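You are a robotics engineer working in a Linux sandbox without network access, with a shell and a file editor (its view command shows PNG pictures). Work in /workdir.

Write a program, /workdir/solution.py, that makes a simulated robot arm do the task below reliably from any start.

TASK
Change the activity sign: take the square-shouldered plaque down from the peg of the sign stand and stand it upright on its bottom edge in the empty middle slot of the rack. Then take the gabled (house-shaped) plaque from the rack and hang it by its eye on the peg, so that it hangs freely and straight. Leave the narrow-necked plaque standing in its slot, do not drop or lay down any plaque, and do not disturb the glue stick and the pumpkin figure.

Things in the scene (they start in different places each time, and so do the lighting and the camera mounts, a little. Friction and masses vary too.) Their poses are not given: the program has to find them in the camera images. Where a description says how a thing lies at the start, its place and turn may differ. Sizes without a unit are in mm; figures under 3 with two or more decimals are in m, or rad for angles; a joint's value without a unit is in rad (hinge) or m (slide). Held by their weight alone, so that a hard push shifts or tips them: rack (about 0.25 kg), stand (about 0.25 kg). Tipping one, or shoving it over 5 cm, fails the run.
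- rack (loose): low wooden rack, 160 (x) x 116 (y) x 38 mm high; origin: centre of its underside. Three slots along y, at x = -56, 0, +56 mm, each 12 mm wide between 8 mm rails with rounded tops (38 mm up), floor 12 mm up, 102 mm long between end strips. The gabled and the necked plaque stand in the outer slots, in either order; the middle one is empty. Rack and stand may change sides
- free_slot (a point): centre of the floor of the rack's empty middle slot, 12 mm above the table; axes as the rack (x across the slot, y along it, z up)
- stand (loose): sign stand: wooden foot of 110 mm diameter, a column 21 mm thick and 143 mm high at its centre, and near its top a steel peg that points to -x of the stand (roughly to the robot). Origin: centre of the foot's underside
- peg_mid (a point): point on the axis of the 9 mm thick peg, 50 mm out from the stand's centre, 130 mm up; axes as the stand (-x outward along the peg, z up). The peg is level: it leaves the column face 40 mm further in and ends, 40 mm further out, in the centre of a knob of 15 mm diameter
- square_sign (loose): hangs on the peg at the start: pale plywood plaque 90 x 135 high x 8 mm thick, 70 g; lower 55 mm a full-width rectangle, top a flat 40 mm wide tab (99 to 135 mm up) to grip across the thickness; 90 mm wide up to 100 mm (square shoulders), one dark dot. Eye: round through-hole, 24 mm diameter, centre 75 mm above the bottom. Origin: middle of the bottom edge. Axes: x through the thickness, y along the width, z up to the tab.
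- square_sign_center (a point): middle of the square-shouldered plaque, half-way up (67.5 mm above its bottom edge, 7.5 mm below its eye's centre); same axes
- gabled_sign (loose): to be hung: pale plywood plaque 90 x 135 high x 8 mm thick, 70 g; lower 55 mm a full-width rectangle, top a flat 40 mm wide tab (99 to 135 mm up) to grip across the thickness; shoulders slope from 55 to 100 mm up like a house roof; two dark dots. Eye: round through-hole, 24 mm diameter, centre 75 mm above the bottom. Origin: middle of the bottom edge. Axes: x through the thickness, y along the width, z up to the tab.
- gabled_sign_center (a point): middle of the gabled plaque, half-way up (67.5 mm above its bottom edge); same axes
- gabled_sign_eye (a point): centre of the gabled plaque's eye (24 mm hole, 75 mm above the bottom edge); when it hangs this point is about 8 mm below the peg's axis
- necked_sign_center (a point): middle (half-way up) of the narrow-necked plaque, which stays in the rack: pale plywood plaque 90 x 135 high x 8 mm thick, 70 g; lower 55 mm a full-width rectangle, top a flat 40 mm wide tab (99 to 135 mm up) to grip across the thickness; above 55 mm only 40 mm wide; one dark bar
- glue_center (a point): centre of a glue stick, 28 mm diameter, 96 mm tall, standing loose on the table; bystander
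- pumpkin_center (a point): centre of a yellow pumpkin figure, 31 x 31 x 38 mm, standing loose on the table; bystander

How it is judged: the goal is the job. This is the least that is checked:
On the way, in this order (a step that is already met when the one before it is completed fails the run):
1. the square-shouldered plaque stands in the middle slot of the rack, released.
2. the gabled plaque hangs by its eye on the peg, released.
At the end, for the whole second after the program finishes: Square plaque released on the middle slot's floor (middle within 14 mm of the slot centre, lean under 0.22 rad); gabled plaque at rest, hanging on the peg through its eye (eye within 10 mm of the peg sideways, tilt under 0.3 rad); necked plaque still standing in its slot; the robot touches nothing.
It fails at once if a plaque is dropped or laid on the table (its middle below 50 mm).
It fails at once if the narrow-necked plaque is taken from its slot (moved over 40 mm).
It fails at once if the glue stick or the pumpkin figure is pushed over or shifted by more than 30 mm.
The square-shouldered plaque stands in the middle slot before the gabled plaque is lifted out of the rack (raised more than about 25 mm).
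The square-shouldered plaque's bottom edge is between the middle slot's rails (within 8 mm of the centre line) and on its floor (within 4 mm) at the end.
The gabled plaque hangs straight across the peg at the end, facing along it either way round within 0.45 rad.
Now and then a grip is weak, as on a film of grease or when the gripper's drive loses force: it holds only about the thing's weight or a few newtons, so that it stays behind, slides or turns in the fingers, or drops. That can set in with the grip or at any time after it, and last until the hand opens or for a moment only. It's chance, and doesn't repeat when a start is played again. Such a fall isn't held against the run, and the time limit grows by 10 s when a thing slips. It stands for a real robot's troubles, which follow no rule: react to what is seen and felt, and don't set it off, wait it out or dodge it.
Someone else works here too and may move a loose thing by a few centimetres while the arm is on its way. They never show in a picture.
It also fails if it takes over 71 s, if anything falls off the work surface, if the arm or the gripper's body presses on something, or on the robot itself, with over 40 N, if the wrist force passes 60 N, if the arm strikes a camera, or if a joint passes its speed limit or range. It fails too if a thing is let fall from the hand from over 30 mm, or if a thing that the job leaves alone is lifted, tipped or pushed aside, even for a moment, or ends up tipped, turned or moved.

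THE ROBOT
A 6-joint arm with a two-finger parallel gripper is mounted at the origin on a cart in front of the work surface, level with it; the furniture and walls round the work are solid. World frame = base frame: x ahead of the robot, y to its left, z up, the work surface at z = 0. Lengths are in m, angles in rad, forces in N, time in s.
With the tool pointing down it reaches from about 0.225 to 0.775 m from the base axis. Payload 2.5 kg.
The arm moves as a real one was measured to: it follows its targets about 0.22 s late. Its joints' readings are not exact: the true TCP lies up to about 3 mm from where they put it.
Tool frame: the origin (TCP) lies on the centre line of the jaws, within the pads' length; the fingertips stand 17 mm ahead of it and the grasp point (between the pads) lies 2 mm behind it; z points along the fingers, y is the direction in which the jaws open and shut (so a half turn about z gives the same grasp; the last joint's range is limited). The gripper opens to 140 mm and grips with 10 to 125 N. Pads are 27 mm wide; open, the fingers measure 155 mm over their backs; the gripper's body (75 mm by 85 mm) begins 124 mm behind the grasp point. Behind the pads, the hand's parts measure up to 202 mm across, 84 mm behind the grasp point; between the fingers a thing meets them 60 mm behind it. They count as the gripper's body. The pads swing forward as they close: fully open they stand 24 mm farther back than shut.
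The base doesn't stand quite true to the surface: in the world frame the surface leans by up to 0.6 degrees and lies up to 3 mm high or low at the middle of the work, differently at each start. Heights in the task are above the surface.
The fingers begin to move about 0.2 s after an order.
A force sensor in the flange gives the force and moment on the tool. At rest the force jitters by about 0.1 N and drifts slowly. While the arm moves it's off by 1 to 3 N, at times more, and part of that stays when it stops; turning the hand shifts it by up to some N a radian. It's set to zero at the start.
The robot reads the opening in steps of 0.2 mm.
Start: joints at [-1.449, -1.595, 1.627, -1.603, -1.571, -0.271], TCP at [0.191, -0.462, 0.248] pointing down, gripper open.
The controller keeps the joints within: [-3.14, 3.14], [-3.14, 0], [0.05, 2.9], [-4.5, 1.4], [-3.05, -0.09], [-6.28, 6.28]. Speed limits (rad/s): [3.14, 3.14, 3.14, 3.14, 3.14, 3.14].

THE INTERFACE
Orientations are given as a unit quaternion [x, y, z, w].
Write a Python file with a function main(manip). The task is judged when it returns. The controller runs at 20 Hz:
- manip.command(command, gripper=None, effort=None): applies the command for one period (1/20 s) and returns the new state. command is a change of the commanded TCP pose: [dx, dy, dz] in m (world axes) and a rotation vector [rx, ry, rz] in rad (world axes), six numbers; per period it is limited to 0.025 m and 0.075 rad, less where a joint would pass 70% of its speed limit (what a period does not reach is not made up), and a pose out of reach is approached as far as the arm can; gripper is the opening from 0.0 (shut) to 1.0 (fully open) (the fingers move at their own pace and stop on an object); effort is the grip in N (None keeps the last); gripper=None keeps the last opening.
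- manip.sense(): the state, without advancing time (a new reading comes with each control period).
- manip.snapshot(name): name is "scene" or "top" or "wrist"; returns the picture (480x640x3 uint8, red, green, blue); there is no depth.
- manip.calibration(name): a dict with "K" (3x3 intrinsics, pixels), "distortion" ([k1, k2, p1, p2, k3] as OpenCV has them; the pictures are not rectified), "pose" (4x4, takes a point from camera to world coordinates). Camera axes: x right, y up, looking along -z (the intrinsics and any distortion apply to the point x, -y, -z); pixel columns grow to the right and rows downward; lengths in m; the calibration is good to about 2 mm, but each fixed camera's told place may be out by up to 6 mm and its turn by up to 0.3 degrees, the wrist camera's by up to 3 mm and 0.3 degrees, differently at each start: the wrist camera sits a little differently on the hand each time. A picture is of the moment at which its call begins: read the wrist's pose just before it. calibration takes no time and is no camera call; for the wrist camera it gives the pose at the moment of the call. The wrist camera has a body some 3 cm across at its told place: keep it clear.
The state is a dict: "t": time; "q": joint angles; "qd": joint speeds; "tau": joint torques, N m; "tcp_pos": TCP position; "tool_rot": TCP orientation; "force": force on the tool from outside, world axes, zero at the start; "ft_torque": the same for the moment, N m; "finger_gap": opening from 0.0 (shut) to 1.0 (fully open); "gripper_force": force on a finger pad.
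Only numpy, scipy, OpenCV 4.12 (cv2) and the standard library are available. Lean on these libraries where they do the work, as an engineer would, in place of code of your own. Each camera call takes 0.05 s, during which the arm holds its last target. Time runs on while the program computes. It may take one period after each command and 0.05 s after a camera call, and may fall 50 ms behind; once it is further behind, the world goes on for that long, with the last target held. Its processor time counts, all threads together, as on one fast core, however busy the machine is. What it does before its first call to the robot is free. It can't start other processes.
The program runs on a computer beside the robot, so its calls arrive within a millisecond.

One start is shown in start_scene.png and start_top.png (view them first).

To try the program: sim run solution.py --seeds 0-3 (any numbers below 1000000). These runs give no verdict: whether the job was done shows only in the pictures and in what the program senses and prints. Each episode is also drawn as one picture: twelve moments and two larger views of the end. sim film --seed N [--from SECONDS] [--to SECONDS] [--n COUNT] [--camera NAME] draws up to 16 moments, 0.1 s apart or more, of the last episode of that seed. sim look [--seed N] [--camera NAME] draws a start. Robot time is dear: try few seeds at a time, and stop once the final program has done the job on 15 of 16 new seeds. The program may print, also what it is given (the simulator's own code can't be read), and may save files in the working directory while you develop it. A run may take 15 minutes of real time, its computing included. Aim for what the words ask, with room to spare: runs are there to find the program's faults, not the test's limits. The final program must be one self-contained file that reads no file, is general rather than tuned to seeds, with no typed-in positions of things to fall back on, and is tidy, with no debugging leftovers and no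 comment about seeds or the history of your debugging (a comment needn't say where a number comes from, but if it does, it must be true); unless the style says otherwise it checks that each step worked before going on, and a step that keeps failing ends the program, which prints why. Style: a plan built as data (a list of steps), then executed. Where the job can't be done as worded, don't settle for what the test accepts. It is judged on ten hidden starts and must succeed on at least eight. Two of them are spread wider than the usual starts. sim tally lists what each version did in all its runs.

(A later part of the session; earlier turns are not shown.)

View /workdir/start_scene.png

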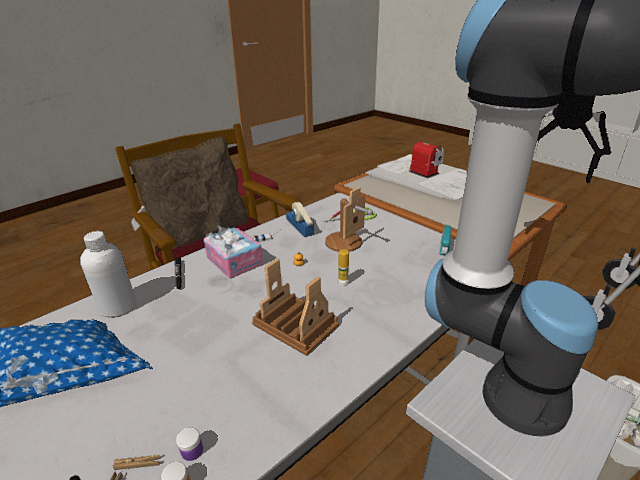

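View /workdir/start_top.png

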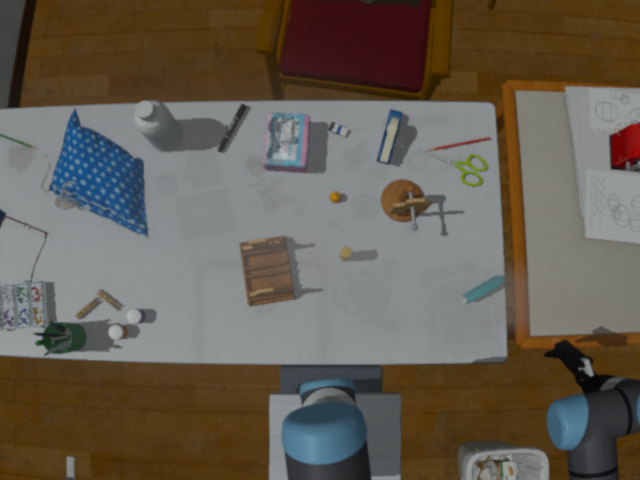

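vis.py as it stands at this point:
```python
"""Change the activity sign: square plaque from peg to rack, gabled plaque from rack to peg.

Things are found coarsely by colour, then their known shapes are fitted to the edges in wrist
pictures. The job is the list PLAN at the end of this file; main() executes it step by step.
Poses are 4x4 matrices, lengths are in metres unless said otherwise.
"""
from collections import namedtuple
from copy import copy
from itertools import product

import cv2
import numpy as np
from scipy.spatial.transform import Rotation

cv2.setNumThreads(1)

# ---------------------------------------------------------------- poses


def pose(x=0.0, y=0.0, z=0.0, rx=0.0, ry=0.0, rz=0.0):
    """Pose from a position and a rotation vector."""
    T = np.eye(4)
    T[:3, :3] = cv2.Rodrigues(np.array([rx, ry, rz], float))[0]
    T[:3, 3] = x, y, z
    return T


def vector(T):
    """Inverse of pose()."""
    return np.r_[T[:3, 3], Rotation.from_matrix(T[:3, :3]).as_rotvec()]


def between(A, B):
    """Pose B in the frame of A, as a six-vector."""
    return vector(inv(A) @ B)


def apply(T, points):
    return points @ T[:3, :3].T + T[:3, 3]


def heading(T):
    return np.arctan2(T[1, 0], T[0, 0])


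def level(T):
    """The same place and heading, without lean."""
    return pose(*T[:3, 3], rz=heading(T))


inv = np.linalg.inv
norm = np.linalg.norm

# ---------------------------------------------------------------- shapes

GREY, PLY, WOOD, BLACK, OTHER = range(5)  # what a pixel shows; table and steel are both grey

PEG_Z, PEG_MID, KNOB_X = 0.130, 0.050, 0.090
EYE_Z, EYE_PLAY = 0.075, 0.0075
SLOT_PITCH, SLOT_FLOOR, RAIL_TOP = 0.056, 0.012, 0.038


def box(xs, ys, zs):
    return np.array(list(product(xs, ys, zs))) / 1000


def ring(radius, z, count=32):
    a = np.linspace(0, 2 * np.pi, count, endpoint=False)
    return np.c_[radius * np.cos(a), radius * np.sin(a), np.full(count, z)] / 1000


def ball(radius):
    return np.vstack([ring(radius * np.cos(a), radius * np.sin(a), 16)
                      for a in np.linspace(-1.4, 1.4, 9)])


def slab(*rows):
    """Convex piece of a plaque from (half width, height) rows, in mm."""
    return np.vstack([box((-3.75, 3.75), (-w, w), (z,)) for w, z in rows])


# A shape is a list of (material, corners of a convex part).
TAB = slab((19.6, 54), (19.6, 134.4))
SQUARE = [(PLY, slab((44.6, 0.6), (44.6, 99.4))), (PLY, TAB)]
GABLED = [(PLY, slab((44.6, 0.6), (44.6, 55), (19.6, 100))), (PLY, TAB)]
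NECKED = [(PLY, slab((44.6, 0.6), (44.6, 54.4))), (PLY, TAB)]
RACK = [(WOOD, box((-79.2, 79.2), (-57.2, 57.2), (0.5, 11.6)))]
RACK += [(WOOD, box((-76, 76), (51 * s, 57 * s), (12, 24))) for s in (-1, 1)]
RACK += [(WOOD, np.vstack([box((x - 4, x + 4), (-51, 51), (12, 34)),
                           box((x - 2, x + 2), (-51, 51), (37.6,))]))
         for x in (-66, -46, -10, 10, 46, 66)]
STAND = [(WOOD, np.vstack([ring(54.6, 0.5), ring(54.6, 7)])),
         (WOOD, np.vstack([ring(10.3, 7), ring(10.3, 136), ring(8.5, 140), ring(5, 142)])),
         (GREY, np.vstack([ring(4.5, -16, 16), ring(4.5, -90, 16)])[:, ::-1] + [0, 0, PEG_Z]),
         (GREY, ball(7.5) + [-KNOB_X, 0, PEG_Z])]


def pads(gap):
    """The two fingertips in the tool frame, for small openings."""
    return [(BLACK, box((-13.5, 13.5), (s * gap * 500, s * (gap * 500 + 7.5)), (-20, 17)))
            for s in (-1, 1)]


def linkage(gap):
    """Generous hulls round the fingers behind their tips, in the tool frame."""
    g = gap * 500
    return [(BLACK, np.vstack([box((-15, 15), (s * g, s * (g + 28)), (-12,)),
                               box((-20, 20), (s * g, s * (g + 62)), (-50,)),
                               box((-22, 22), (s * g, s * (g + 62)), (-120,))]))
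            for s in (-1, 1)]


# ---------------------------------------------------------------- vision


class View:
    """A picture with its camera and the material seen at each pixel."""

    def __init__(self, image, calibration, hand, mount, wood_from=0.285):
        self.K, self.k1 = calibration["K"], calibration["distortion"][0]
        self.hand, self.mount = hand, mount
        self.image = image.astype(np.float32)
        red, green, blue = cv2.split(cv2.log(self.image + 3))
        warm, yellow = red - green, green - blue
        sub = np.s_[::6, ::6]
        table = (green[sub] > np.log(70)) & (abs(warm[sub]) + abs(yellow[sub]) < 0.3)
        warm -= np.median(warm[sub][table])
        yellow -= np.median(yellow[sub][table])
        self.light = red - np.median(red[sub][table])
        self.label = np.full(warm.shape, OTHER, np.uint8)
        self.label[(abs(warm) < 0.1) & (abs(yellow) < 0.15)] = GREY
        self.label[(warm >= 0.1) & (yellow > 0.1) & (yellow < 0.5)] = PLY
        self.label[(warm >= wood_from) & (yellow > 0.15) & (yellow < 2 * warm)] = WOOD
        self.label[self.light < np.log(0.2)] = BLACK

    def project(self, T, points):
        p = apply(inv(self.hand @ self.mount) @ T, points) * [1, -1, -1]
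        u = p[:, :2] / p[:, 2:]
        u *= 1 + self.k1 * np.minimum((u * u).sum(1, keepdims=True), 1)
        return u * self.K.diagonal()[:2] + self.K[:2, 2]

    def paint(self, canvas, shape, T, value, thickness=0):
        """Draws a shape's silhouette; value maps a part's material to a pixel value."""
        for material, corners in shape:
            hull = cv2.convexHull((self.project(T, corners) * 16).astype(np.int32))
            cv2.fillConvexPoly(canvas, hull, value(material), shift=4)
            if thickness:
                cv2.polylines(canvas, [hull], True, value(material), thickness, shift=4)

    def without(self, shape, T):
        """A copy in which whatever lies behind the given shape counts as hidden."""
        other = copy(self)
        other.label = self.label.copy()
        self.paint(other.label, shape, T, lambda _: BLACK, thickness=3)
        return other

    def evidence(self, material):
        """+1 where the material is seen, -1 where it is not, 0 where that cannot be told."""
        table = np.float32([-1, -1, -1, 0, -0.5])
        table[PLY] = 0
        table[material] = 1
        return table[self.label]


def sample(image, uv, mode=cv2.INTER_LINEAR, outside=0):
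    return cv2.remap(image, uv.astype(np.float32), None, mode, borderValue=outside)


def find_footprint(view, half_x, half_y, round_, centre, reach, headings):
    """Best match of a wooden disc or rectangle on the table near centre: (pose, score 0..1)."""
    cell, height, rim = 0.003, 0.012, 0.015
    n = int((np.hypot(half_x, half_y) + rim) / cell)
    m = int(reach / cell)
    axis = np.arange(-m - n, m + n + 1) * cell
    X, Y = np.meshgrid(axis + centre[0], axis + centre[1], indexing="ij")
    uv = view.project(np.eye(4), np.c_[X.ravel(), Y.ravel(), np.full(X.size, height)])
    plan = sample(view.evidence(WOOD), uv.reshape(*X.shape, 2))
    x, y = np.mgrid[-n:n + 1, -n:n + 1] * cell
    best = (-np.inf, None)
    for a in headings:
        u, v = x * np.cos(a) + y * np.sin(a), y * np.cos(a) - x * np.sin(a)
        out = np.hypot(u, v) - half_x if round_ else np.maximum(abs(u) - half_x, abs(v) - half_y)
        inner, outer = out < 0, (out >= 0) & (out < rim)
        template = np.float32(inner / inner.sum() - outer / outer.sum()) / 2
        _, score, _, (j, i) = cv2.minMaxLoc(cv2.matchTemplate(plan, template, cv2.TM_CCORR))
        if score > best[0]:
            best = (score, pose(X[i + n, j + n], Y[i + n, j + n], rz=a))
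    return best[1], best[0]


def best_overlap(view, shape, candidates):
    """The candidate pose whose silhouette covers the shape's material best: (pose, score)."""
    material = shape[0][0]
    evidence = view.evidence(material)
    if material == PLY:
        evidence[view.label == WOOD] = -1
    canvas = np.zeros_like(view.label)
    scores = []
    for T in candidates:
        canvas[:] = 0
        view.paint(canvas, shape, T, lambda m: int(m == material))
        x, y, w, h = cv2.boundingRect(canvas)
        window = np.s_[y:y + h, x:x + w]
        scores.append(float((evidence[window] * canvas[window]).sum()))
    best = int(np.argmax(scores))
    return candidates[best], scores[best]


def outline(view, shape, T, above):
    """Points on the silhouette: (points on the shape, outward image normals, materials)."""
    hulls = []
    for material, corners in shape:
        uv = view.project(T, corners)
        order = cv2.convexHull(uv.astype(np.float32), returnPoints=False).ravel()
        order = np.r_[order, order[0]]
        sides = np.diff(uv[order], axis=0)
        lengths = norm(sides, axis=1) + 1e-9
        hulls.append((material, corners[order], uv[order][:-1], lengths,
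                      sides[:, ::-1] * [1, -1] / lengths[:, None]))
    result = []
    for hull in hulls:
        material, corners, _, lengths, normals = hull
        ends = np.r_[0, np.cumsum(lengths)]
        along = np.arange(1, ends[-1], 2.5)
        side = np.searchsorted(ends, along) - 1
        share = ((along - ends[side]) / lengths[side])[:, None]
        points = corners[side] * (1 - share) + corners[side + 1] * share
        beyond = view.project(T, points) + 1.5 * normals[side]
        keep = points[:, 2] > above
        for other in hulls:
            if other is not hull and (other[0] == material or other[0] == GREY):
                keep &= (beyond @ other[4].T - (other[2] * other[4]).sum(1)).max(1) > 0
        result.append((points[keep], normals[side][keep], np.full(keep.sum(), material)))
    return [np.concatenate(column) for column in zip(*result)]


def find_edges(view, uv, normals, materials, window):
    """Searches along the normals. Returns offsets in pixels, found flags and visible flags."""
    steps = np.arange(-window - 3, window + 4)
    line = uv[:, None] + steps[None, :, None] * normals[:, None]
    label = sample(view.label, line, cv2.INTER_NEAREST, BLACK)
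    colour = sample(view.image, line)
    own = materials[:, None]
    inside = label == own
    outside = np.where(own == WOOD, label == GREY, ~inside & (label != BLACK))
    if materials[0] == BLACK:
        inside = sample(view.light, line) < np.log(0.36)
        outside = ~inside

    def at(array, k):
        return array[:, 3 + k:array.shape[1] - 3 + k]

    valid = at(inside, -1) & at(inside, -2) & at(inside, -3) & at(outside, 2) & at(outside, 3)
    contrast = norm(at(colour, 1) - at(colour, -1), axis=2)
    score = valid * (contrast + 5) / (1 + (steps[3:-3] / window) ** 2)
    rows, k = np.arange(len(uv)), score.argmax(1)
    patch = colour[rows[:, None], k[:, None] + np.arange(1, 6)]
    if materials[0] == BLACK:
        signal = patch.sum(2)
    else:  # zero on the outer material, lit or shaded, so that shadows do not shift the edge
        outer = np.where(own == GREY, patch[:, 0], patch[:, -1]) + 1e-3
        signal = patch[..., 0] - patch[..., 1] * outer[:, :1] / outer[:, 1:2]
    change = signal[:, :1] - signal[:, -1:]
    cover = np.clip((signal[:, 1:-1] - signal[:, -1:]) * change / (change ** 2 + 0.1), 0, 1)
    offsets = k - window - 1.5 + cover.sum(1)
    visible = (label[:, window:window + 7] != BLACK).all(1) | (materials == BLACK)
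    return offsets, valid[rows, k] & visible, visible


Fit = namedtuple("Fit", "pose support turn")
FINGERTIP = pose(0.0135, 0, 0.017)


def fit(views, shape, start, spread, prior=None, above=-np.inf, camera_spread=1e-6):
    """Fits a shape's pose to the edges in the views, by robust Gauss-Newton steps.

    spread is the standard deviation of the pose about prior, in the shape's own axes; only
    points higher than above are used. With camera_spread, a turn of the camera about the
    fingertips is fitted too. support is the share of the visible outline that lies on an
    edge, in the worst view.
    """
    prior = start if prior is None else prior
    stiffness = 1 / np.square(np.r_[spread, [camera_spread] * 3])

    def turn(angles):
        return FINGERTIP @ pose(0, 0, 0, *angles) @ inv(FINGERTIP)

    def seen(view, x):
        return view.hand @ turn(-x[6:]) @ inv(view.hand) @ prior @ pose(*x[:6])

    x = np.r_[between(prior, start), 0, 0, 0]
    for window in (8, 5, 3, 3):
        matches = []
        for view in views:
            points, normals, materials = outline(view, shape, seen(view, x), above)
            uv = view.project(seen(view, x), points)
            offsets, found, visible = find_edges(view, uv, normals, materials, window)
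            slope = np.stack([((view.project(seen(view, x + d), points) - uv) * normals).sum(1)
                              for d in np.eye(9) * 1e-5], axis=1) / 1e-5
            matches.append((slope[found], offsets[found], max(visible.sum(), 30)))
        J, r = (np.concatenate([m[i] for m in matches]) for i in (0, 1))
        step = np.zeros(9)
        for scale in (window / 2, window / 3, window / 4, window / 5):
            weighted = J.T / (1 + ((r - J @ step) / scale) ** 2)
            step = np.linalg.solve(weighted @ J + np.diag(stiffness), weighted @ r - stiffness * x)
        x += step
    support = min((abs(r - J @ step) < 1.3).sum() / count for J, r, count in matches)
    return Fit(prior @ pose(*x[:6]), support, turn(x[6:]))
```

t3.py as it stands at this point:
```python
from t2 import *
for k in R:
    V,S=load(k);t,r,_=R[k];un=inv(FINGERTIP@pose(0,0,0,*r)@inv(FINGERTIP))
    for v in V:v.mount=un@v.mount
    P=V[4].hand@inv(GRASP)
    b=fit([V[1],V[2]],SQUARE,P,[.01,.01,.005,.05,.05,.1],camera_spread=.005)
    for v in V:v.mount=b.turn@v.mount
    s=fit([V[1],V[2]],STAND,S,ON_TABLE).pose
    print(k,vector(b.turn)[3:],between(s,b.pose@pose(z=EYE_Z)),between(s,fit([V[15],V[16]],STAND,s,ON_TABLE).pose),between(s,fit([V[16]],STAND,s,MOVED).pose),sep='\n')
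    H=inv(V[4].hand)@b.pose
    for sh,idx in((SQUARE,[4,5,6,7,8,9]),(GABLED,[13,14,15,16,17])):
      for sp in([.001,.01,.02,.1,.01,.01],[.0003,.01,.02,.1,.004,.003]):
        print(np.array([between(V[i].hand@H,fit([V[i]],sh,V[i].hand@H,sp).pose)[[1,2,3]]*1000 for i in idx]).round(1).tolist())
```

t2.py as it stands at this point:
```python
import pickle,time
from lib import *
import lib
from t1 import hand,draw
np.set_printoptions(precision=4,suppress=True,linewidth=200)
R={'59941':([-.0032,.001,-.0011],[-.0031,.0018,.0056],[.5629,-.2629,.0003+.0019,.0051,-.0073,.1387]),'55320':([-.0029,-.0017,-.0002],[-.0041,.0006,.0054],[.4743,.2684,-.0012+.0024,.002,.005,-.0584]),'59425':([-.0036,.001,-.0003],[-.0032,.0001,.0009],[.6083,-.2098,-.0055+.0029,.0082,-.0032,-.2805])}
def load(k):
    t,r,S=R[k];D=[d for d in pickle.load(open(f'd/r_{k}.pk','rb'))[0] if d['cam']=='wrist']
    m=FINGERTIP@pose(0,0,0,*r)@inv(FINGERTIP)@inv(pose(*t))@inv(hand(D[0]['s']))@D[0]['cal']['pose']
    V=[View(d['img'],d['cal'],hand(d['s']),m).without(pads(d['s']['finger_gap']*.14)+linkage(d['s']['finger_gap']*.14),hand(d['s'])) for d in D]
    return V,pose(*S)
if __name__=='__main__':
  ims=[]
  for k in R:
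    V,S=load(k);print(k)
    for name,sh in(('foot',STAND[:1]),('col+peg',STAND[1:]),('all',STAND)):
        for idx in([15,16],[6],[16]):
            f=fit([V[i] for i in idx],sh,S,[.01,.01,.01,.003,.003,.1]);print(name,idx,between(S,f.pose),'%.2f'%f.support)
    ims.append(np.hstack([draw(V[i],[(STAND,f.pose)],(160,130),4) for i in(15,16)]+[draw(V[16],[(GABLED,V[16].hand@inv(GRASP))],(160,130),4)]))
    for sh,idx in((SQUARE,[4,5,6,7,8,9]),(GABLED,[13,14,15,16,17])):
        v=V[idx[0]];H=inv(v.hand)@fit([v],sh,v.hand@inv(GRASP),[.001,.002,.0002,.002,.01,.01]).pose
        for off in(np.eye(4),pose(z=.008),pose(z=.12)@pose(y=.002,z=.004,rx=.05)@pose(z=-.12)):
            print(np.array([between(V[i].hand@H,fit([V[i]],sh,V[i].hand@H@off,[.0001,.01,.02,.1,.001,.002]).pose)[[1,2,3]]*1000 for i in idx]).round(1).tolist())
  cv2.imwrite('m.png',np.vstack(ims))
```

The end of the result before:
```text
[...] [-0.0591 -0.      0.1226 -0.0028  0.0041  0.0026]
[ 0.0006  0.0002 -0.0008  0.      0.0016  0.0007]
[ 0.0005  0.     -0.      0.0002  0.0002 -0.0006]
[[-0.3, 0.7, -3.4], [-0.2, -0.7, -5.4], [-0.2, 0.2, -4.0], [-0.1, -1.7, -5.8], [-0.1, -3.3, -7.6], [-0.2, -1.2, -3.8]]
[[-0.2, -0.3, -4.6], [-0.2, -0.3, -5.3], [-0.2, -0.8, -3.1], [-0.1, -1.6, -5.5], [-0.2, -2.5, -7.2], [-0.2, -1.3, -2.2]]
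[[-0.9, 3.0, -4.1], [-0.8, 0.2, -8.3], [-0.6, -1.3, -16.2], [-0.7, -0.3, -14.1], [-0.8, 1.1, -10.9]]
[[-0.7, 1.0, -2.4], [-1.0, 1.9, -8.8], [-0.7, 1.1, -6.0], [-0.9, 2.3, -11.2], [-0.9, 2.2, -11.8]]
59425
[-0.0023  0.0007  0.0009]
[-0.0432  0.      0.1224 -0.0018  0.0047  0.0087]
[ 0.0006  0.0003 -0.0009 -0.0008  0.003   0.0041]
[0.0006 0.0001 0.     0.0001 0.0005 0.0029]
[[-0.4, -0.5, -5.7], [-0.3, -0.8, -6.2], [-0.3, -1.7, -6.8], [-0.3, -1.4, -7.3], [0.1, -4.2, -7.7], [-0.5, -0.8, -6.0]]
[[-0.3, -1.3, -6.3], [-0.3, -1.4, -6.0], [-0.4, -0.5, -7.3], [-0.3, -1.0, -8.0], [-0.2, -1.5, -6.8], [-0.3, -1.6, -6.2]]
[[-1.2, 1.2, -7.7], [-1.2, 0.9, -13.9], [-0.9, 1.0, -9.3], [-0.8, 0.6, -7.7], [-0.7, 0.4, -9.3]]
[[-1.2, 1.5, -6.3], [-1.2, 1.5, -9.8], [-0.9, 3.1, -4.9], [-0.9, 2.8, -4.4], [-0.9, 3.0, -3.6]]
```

```bash
cd /workdir; python3 - <<'E'
s=open('vis.py').read()
s=s.replace('''    if materials[0] == BLACK:
        inside = sample(view.light, line) < np.log(0.36)
        outside = ~inside
''','''    dark = sample(view.light, line) < np.log(0.36)
    inside, outside = np.where(own == BLACK, dark, inside), np.where(own == BLACK, ~dark, outside)
''')
a=s.index("    if materials[0] == BLACK:\n        signal");b=s.index("    change = signal")
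s=s[:a]+'''    # This signal is zero on one of the two materials, lit or shaded: shadows do not shift the edge.
    plain = np.where(own == GREY, patch[:, 0], patch[:, -1]) + 1e-3
    signal = patch[..., 0] - patch[..., 1] * plain[:, :1] / plain[:, 1:2]
    signal = np.where(own == BLACK, patch.sum(2), signal)
'''+s[b:]
s=s.replace("RACK = [(WOOD","""# The strip of finger pad seen just beyond a held plaque's top edge shows how deep the plaque sits.
BEYOND_TAB = [(BLACK, box((-7, -3.75), (-16, 8), (134.4,)))]
RACK = [(WOOD""",1)
open('vis.py','w').write(s)
s=open('t3.py').read()
s=s.replace("fit([V[i]],sh,V[i].hand@H,sp)","fit([V[i]],sh+BEYOND_TAB,V[i].hand@H,sp)").replace("[.001,.01,.02,.1,.01,.01],[.0003,.01,.02,.1,.004,.003]","[.001,.01,.02,.1,.01,.01],[.0001,.01,.02,.1,.002,.001],[.0001,.01,.02,.1,.01,.001]")
s=s.replace("        print(np.array([between(V[i].hand@H,fit","        H=inv(V[idx[0]].hand)@fit([V[idx[0]]],sh+BEYOND_TAB,V[idx[0]].hand@H0,[.001,.002,.0001,.003,.01,.01]).pose;Hp=H@pose(z=.12)\n        print(np.array([between(V[i].hand@Hp,fit").replace("H=inv(V[4].hand)@b.pose","H0=inv(V[4].hand)@b.pose")
s=s.replace("fit([V[i]],sh+BEYOND_TAB,V[i].hand@H,sp)","fit([V[i]],[(m,c-[0,0,.12]) for m,c in sh+BEYOND_TAB],V[i].hand@Hp,sp)")
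open('t3.py','w').write(s)
E
cat vis.py ctl.py > lib.py; python3 t3.py | grep '\[\['
```

```text
[[0.6, -2.4, -4.1], [0.6, -2.2, -3.8], [0.8, -2.7, -4.7], [1.1, -3.6, -5.1], [1.1, -3.9, -5.2], [0.3, -1.6, -2.6]]
[[0.3, -0.1, -3.2], [0.3, -0.2, -3.5], [0.3, -0.1, -3.1], [0.5, -0.2, -1.6], [0.6, -0.3, -4.2], [0.2, -0.3, -2.8]]
[[0.3, -0.1, -3.3], [0.3, -0.2, -3.6], [0.3, -0.0, -3.2], [0.5, -0.2, -1.4], [0.6, -0.3, -3.8], [0.2, -0.3, -2.8]]
[[-0.1, -1.3, 2.8], [0.1, -1.0, -0.2], [0.5, -1.9, 0.4], [0.3, -1.4, 0.7], [0.0, -0.8, 3.1]]
[[-0.7, 0.0, 6.3], [-0.4, -0.2, 3.5], [-0.1, 0.0, 5.1], [-0.2, -0.1, 3.4], [-0.3, 0.0, 4.9]]
[[-0.7, 0.0, 6.2], [-0.4, -0.2, 3.6], [-0.0, 0.0, 5.3], [-0.2, -0.1, 3.3], [-0.3, 0.0, 4.9]]
[[0.6, -2.3, -3.5], [0.3, -1.5, -2.3], [0.5, -2.3, -2.6], [1.0, -3.7, -6.5], [0.7, -3.3, -5.0], [0.7, -3.7, -5.3]]
[[0.2, -0.2, -2.3], [0.0, 0.2, -1.0], [0.0, 0.0, -1.3], [0.5, -0.4, -5.5], [0.8, -0.6, -9.2], [0.1, -0.5, -1.9]]
[[0.2, -0.2, -2.0], [0.0, 0.2, -1.0], [0.1, 0.0, -1.7], [0.6, -0.4, -5.8], [0.8, -0.6, -9.0], [0.5, -0.4, -6.3]]
[[-0.2, -0.4, 4.8], [0.5, 0.1, -3.2], [1.0, -0.8, -5.9], [0.3, 0.1, 0.6], [0.4, 0.4, -1.4]]
[[-0.8, -0.2, 10.4], [0.3, 1.9, -3.5], [0.4, 2.0, -2.6], [-4.8, 0.8, 46.2], [-4.8, 0.9, 45.8]]
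[[-0.8, -0.1, 9.7], [-0.3, 1.9, 2.1], [0.4, 2.0, -1.9], [-4.8, 0.8, 46.3], [-4.8, 0.8, 46.0]]
[[0.9, -2.7, -6.1], [0.8, -2.5, -6.4], [1.1, -2.7, -7.9], [1.0, -3.5, -6.3], [1.1, -3.6, -6.6], [0.5, -1.5, -4.9]]
[[0.2, -0.1, -3.2], [0.3, -0.2, -3.5], [0.4, 0.1, -4.3], [0.4, -0.3, -4.2], [0.6, -0.4, -4.6], [0.5, -0.3, -6.0]]
[[0.2, -0.1, -3.1], [0.3, -0.2, -3.5], [0.4, 0.1, -4.2], [0.4, -0.3, -4.2], [0.7, -0.3, -4.8], [0.4, -0.3, -5.9]]
[[0.5, -0.5, -5.4], [0.9, -1.2, -8.5], [0.8, -1.5, -4.6], [0.9, -2.2, -5.1], [0.8, -2.0, -4.3]]
[[0.7, 0.3, -8.6], [0.3, -0.2, -4.5], [0.2, 0.2, -1.9], [0.3, 0.1, -2.3], [0.2, 0.2, -1.7]]
[[0.7, 0.3, -8.5], [0.3, -0.2, -4.6], [0.3, 0.2, -1.8], [0.3, 0.1, -2.1], [0.2, 0.1, -1.7]]
```

```bash
cd /workdir; cat > t4.py <<'E'
from t2 import *
V,S=load('55320');ims=[]
for i in(13,14,15,16,17):
    v=V[i];T=fit([v],GABLED+BEYOND_TAB,v.hand@inv(GRASP),[.001,.002,.0001,.003,.01,.01]).pose
    a=draw(v,[(GABLED+BEYOND_TAB,T)],(60,180),6);w=copy(v);w.image=np.array([[200,200,200],[255,255,0],[200,50,0],[0,0,0],[0,0,255]],'f4')[v.label]*(.5+.5*(v.light>np.log(.36)))[...,None].astype('f4')
    ims.append(np.vstack([a,draw(w,[(GABLED+BEYOND_TAB,T)],(60,180),6)]))
cv2.imwrite('m.png',np.hstack(ims))
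E
python3 t4.py
```

View /workdir/m.png

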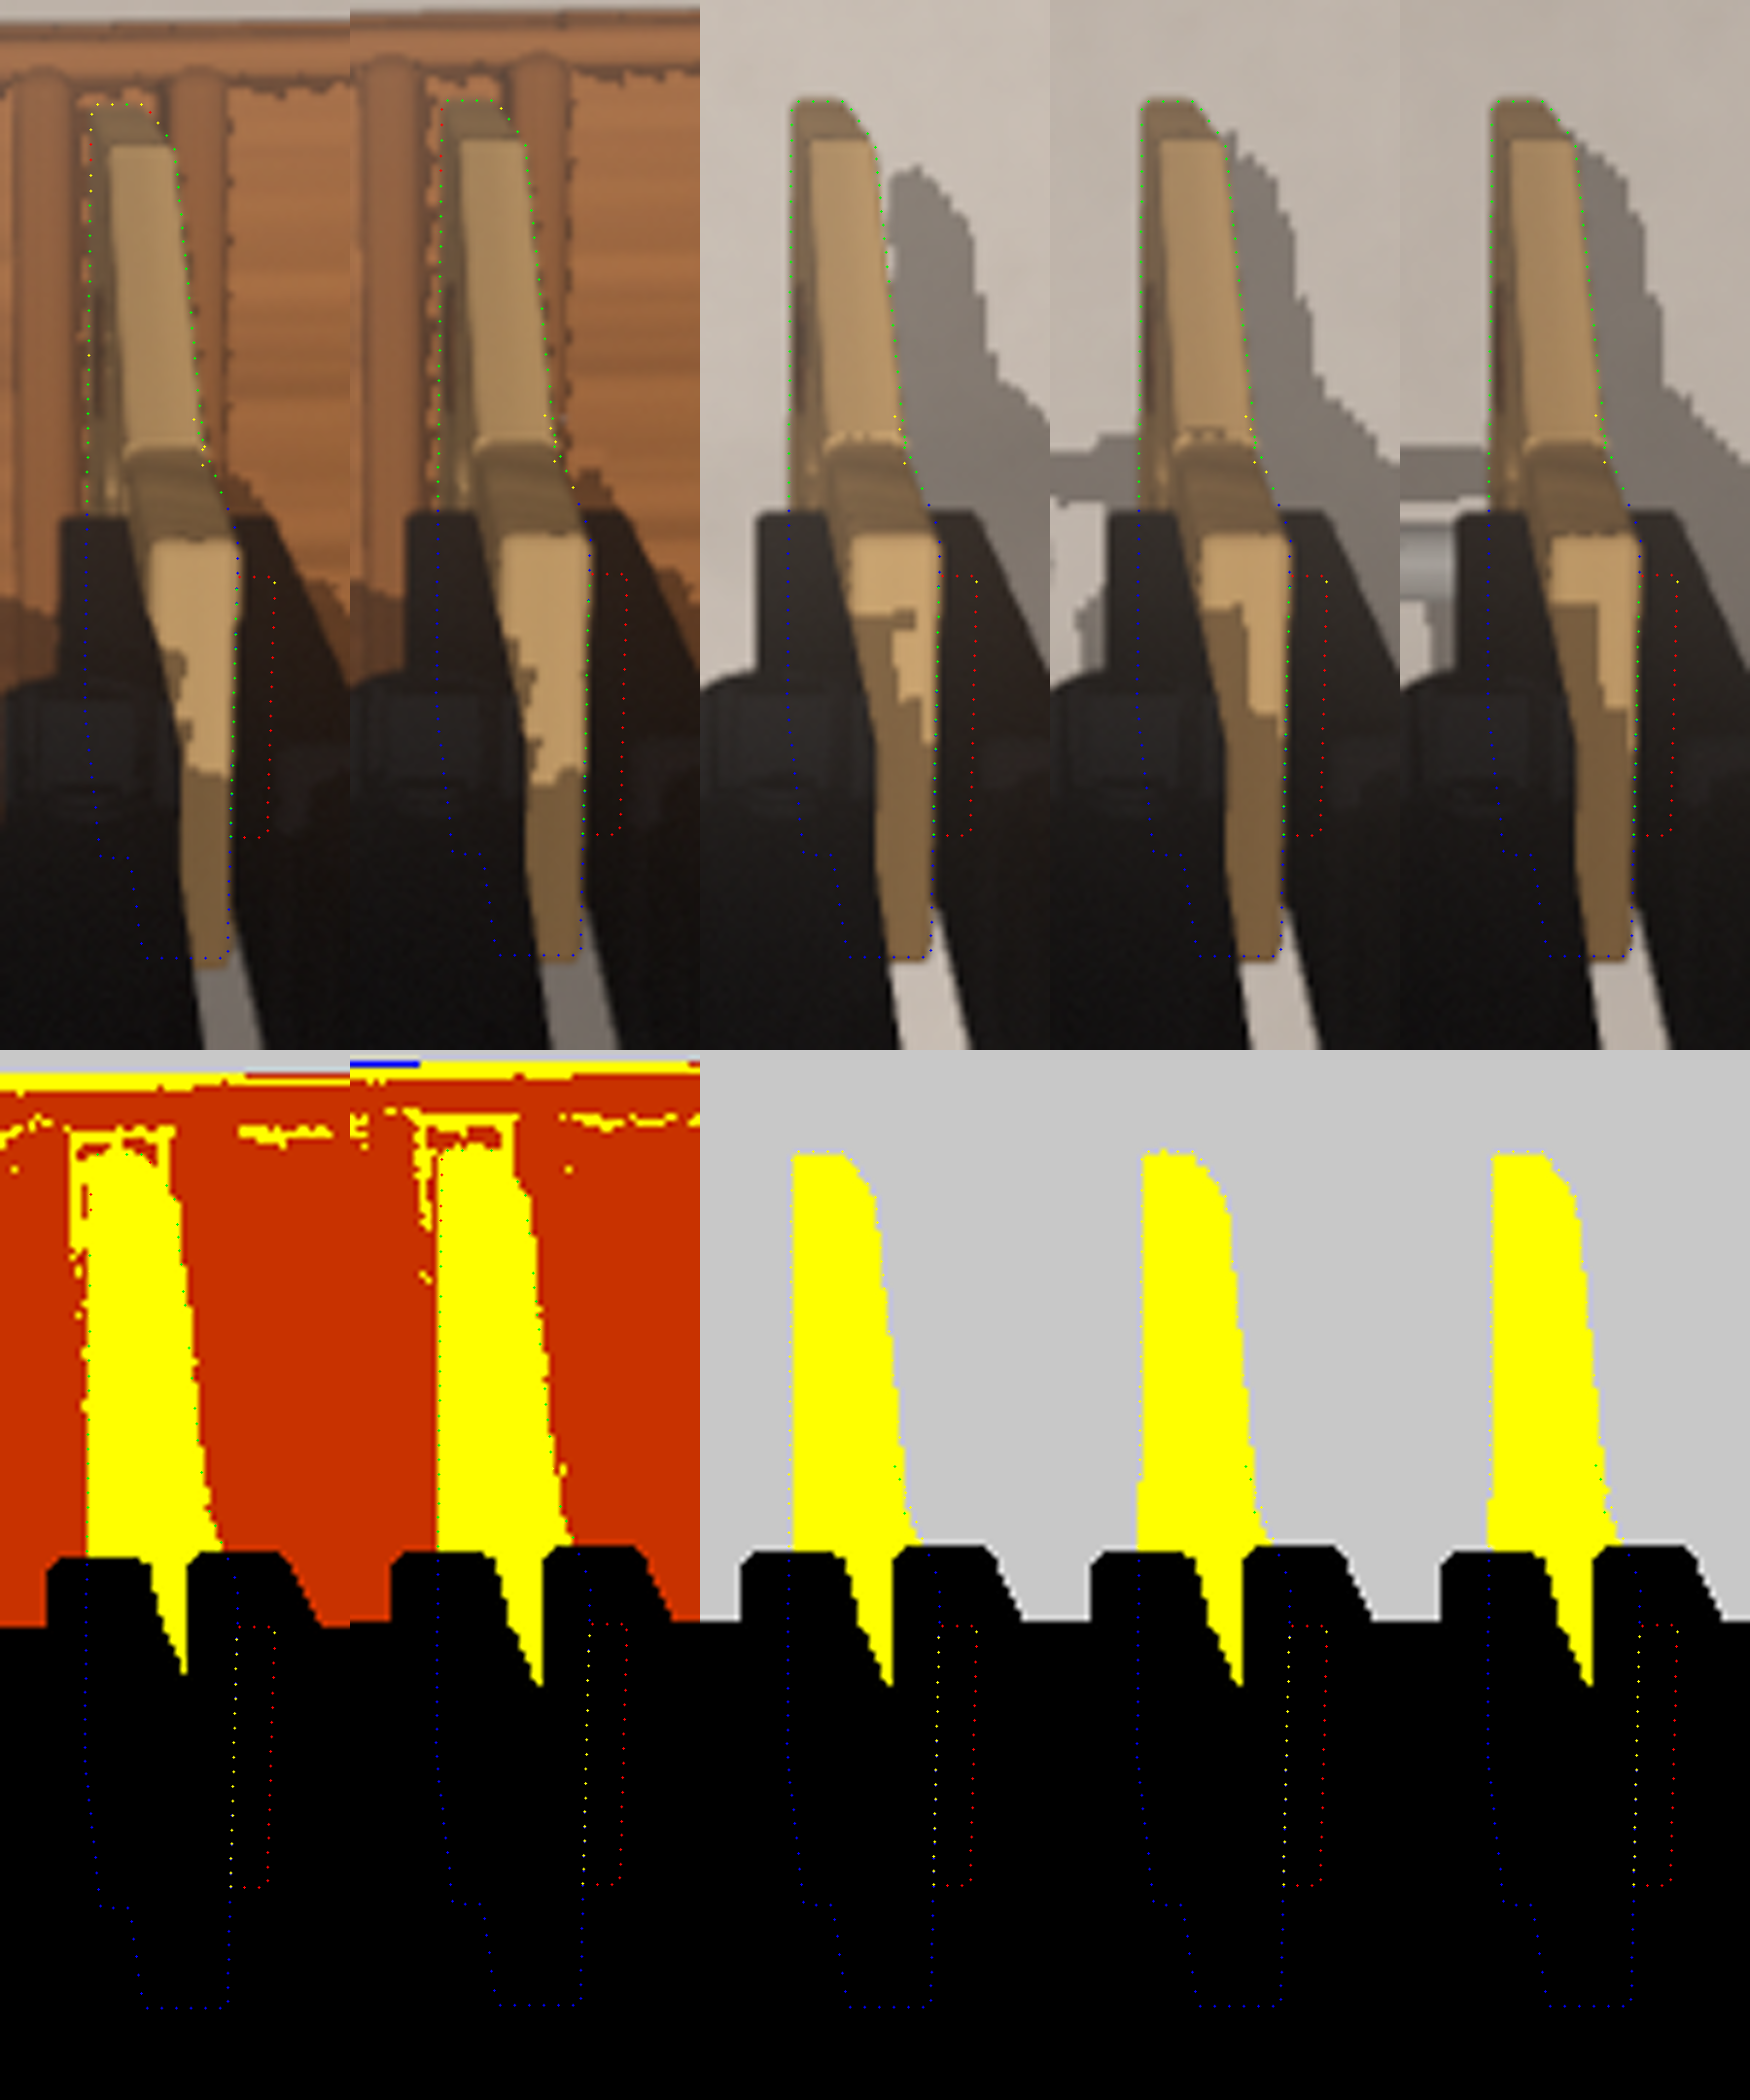

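```bash
cd /workdir; python3 - <<'E'
s=open('vis.py').read()
s=s.replace("(44.6, 55), (19.6, 100)","(44.6, 55), (21.5, 99.5)")
s=s.replace("np.log(0.36)","FINGER_LIGHT").replace("PEG_Z, PEG_MID","FINGER_LIGHT = np.log(0.36)  # even in glare the fingers are darker than this, against the table\n\nPEG_Z, PEG_MID",1)
s=s.replace("above=-np.inf, camera_spread=1e-6):","above=-np.inf, pivot=0.0, camera_spread=1e-6):").replace("prior = start if prior is None else prior\n","prior = (start if prior is None else prior) @ pose(z=pivot)\n    back = pose(z=-pivot)\n")
s=s.replace("@ prior @ pose(*x[:6])\n","@ prior @ pose(*x[:6]) @ back\n").replace("between(prior, start)","between(prior, start @ pose(z=pivot))").replace("Fit(prior @ pose(*x[:6]),","Fit(prior @ pose(*x[:6]) @ back,")
s=s.replace("""in the shape's own axes; only
    points higher than above are used. With camera_spread, a turn of the camera about the
    fingertips is fitted too. support is the share of the visible outline that lies on an
    edge, in the worst view.""","""in the shape's own axes at the
    height pivot; only points higher than above are used. With camera_spread, a turn of the
    camera about the fingertips is fitted too. support is the share of the visible outline that
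    lies on an edge, in the worst view.""")
open('vis.py','w').write(s)
E
cat vis.py ctl.py > lib.py; cat > t3.py <<'E'
from t2 import *
for k in R:
    V,S=load(k);D=[d for d in pickle.load(open(f'd/r_{k}.pk','rb'))[0] if d['cam']=='wrist']
    V=[View(d['img'],d['cal'],v.hand,v.mount) for d,v in zip(D,V)]
    for v in V:v.label[v.light<FINGER_LIGHT]=BLACK
    G=pose(z=.12)
    for sh,idx in((SQUARE,[4,5,6,7,8,9]),(GABLED,[13,14,15,16,17])):
      v=V[idx[0]];f=fit([v],sh+BEYOND_TAB,v.hand@inv(GRASP),[.001,.001,.001,.005,.01,.01],pivot=.12);H=inv(v.hand)@f.pose;print(between(inv(GRASP)@G,H@G),f.support)
      for off in(np.eye(4),pose(z=.008),pose(y=.003,z=.004,rx=.08),pose(z=.02)):
        F=[fit([V[i]],sh+BEYOND_TAB,V[i].hand@H@G@off@inv(G),[.0001,.004,.02,.1,.003,.001],pivot=.12) for i in idx]
        print(np.array([np.r_[between(V[i].hand@H@G,f.pose@G)[[1,2,3]]*1000,f.support*100] for i,f in zip(idx,F)]).round(1).tolist())
E
python3 t3.py
```

```text
[ 0.0004 -0.0002 -0.0002 -0.0007 -0.0009 -0.0081] 0.7575757575757576
[[0.1, -0.3, -0.9, 75.5], [0.2, -0.3, -2.0, 76.5], [0.2, -0.3, -2.4, 75.5], [0.3, -0.5, -0.4, 74.5], [0.3, -0.5, -2.0, 75.5], [0.1, -0.4, -2.4, 76.5]]
[[0.2, -0.3, -2.6, 75.5], [0.2, -0.3, -2.5, 76.5], [0.1, -0.2, -1.8, 74.5], [0.3, -0.5, -0.3, 74.5], [0.3, -0.5, -1.9, 75.5], [0.1, -0.4, -2.6, 76.8]]
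[[0.1, -0.3, -1.2, 75.5], [0.1, -0.3, -1.1, 76.5], [0.1, -0.3, -0.9, 76.5], [0.4, -0.6, -1.4, 73.5], [0.3, -0.5, -2.1, 75.5], [0.2, -0.5, -3.4, 76.8]]
[[0.1, -0.2, -2.1, 75.8], [0.1, -0.3, -1.7, 76.5], [0.1, -0.3, -1.6, 75.5], [0.2, -0.4, -0.2, 74.5], [0.3, -0.5, -1.9, 75.5], [0.1, -0.4, -2.2, 76.5]]
[ 0.0004 -0.0001  0.     -0.001  -0.0024 -0.0074] 0.7551020408163265
[[0.2, -0.1, -2.0, 76.8], [0.2, -0.1, -2.2, 75.8], [0.2, -0.1, 1.5, 76.0], [0.2, -0.2, -0.3, 76.5], [0.1, -0.0, 0.5, 76.5]]
[[0.2, -0.1, -1.9, 76.5], [0.2, -0.1, -2.5, 75.8], [0.2, -0.1, 1.6, 75.0], [0.2, -0.1, -0.1, 76.5], [0.1, -0.0, 0.6, 75.5]]
[[0.1, -0.1, -1.3, 75.5], [0.3, -0.2, -2.8, 75.8], [0.2, -0.1, 1.4, 76.0], [0.2, -0.2, -0.4, 76.5], [0.1, -0.1, 0.3, 76.5]]
[[0.1, -0.0, -1.6, 76.8], [0.2, -0.1, -2.0, 75.8], [0.1, -0.0, 1.8, 75.3], [0.1, -0.1, 0.2, 75.5], [0.1, 0.0, 0.6, 75.5]]
[ 0.0004 -0.0001 -0.0001 -0.0006  0.0018 -0.0081] 0.7777777777777778
[[0.1, -0.2, -0.9, 78.7], [0.0, 0.0, -0.8, 76.6], [-0.0, -0.0, -0.9, 76.9], [0.2, -0.4, -2.5, 77.6], [0.4, -0.6, -5.6, 74.5], [0.2, -0.5, -3.4, 73.1]]
[[0.1, -0.1, -1.0, 78.7], [0.0, 0.0, -0.7, 76.6], [-0.0, 0.0, -0.8, 76.9], [0.2, -0.4, -2.4, 77.6], [0.4, -0.6, -5.6, 74.5], [0.2, -0.5, -3.3, 73.1]]
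[[0.1, -0.2, -1.1, 77.8], [0.0, -0.0, -1.0, 76.6], [0.1, -0.2, -1.4, 77.8], [0.3, -0.5, -2.4, 77.6], [0.5, -0.7, -5.7, 74.5], [0.3, -0.5, -3.5, 74.0]]
[[0.1, -0.2, -0.9, 77.8], [-0.0, 0.1, -0.7, 76.6], [-0.0, 0.0, -0.6, 76.9], [0.2, -0.4, -2.3, 77.6], [0.4, -0.6, -5.1, 74.5], [0.2, -0.4, -3.2, 74.0]]
[ 0.0004 -0.0003  0.0003 -0.0023  0.0017 -0.0084] 0.7102803738317757
[[0.0, 0.2, -2.8, 71.0], [-0.5, 1.6, 1.3, 72.5], [-0.4, 1.3, 2.1, 78.2], [-0.5, 1.4, 2.0, 79.1], [-0.5, 1.5, 2.2, 79.1]]
[[0.0, 0.2, -2.9, 71.0], [-0.5, 1.6, 1.5, 72.5], [-0.4, 1.3, 2.2, 78.2], [-0.5, 1.4, 2.2, 79.1], [-0.5, 1.5, 2.3, 79.1]]
[[0.1, 0.2, -3.2, 71.0], [-0.5, 1.5, 1.2, 72.5], [-0.4, 1.2, 1.9, 79.1], [-0.4, 1.3, 1.9, 79.1], [-0.5, 1.4, 1.9, 79.1]]
[[-0.0, 0.3, -2.6, 71.0], [-0.5, 1.6, 1.5, 72.5], [-0.5, 1.4, 2.5, 78.2], [-0.5, 1.5, 2.4, 79.1], [-0.5, 1.5, 2.4, 79.1]]
[ 0.0004 -0.0001 -0.     -0.0016  0.0018 -0.007 ] 0.7422680412371134
[[0.2, -0.1, -2.0, 74.5], [0.2, -0.1, -1.9, 75.5], [0.2, -0.2, -2.9, 74.5], [0.3, -0.4, -3.1, 74.5], [0.3, -0.4, -1.0, 75.5], [0.3, -0.4, -4.4, 75.8]]
[[0.2, -0.1, -2.0, 74.5], [0.2, -0.1, -2.7, 74.5], [0.2, -0.1, -2.7, 74.5], [0.3, -0.4, -3.1, 74.5], [0.3, -0.4, -0.8, 75.5], [0.3, -0.4, -4.3, 75.8]]
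[[0.2, -0.2, -2.2, 74.5], [0.2, -0.2, -2.0, 75.5], [0.3, -0.2, -3.0, 74.5], [0.4, -0.4, -3.4, 74.5], [0.4, -0.5, -1.2, 75.5], [0.4, -0.5, -4.9, 75.8]]
[[0.1, -0.1, -2.4, 74.5], [0.2, -0.1, -2.7, 74.5], [0.2, -0.1, -2.5, 75.5], [0.3, -0.3, -3.0, 74.5], [0.3, -0.4, -0.8, 75.5], [0.3, -0.3, -4.0, 75.8]]
[ 0.     -0.0002  0.0005 -0.0053 -0.0009 -0.005 ] 0.7684210526315789
[[0.4, 0.2, -6.3, 74.2], [0.5, 0.0, -7.3, 74.5], [0.3, 0.5, -3.1, 75.5], [0.4, 0.3, -3.6, 75.5], [0.3, 0.3, -2.8, 75.8]]
[[0.4, 0.2, -6.2, 74.2], [0.5, 0.1, -7.4, 74.5], [0.3, 0.5, -3.0, 75.5], [0.4, 0.3, -3.6, 75.5], [0.3, 0.3, -2.7, 75.5]]
[[0.4, 0.2, -6.4, 74.2], [0.5, 0.0, -7.5, 74.5], [0.3, 0.5, -3.2, 75.5], [0.4, 0.3, -3.9, 75.5], [0.3, 0.2, -2.9, 75.8]]
[[0.3, 0.3, -6.0, 74.2], [0.4, 0.1, -7.1, 74.5], [0.3, 0.5, -2.9, 75.5], [0.4, 0.4, -3.5, 75.5], [0.3, 0.3, -2.6, 75.5]]
```

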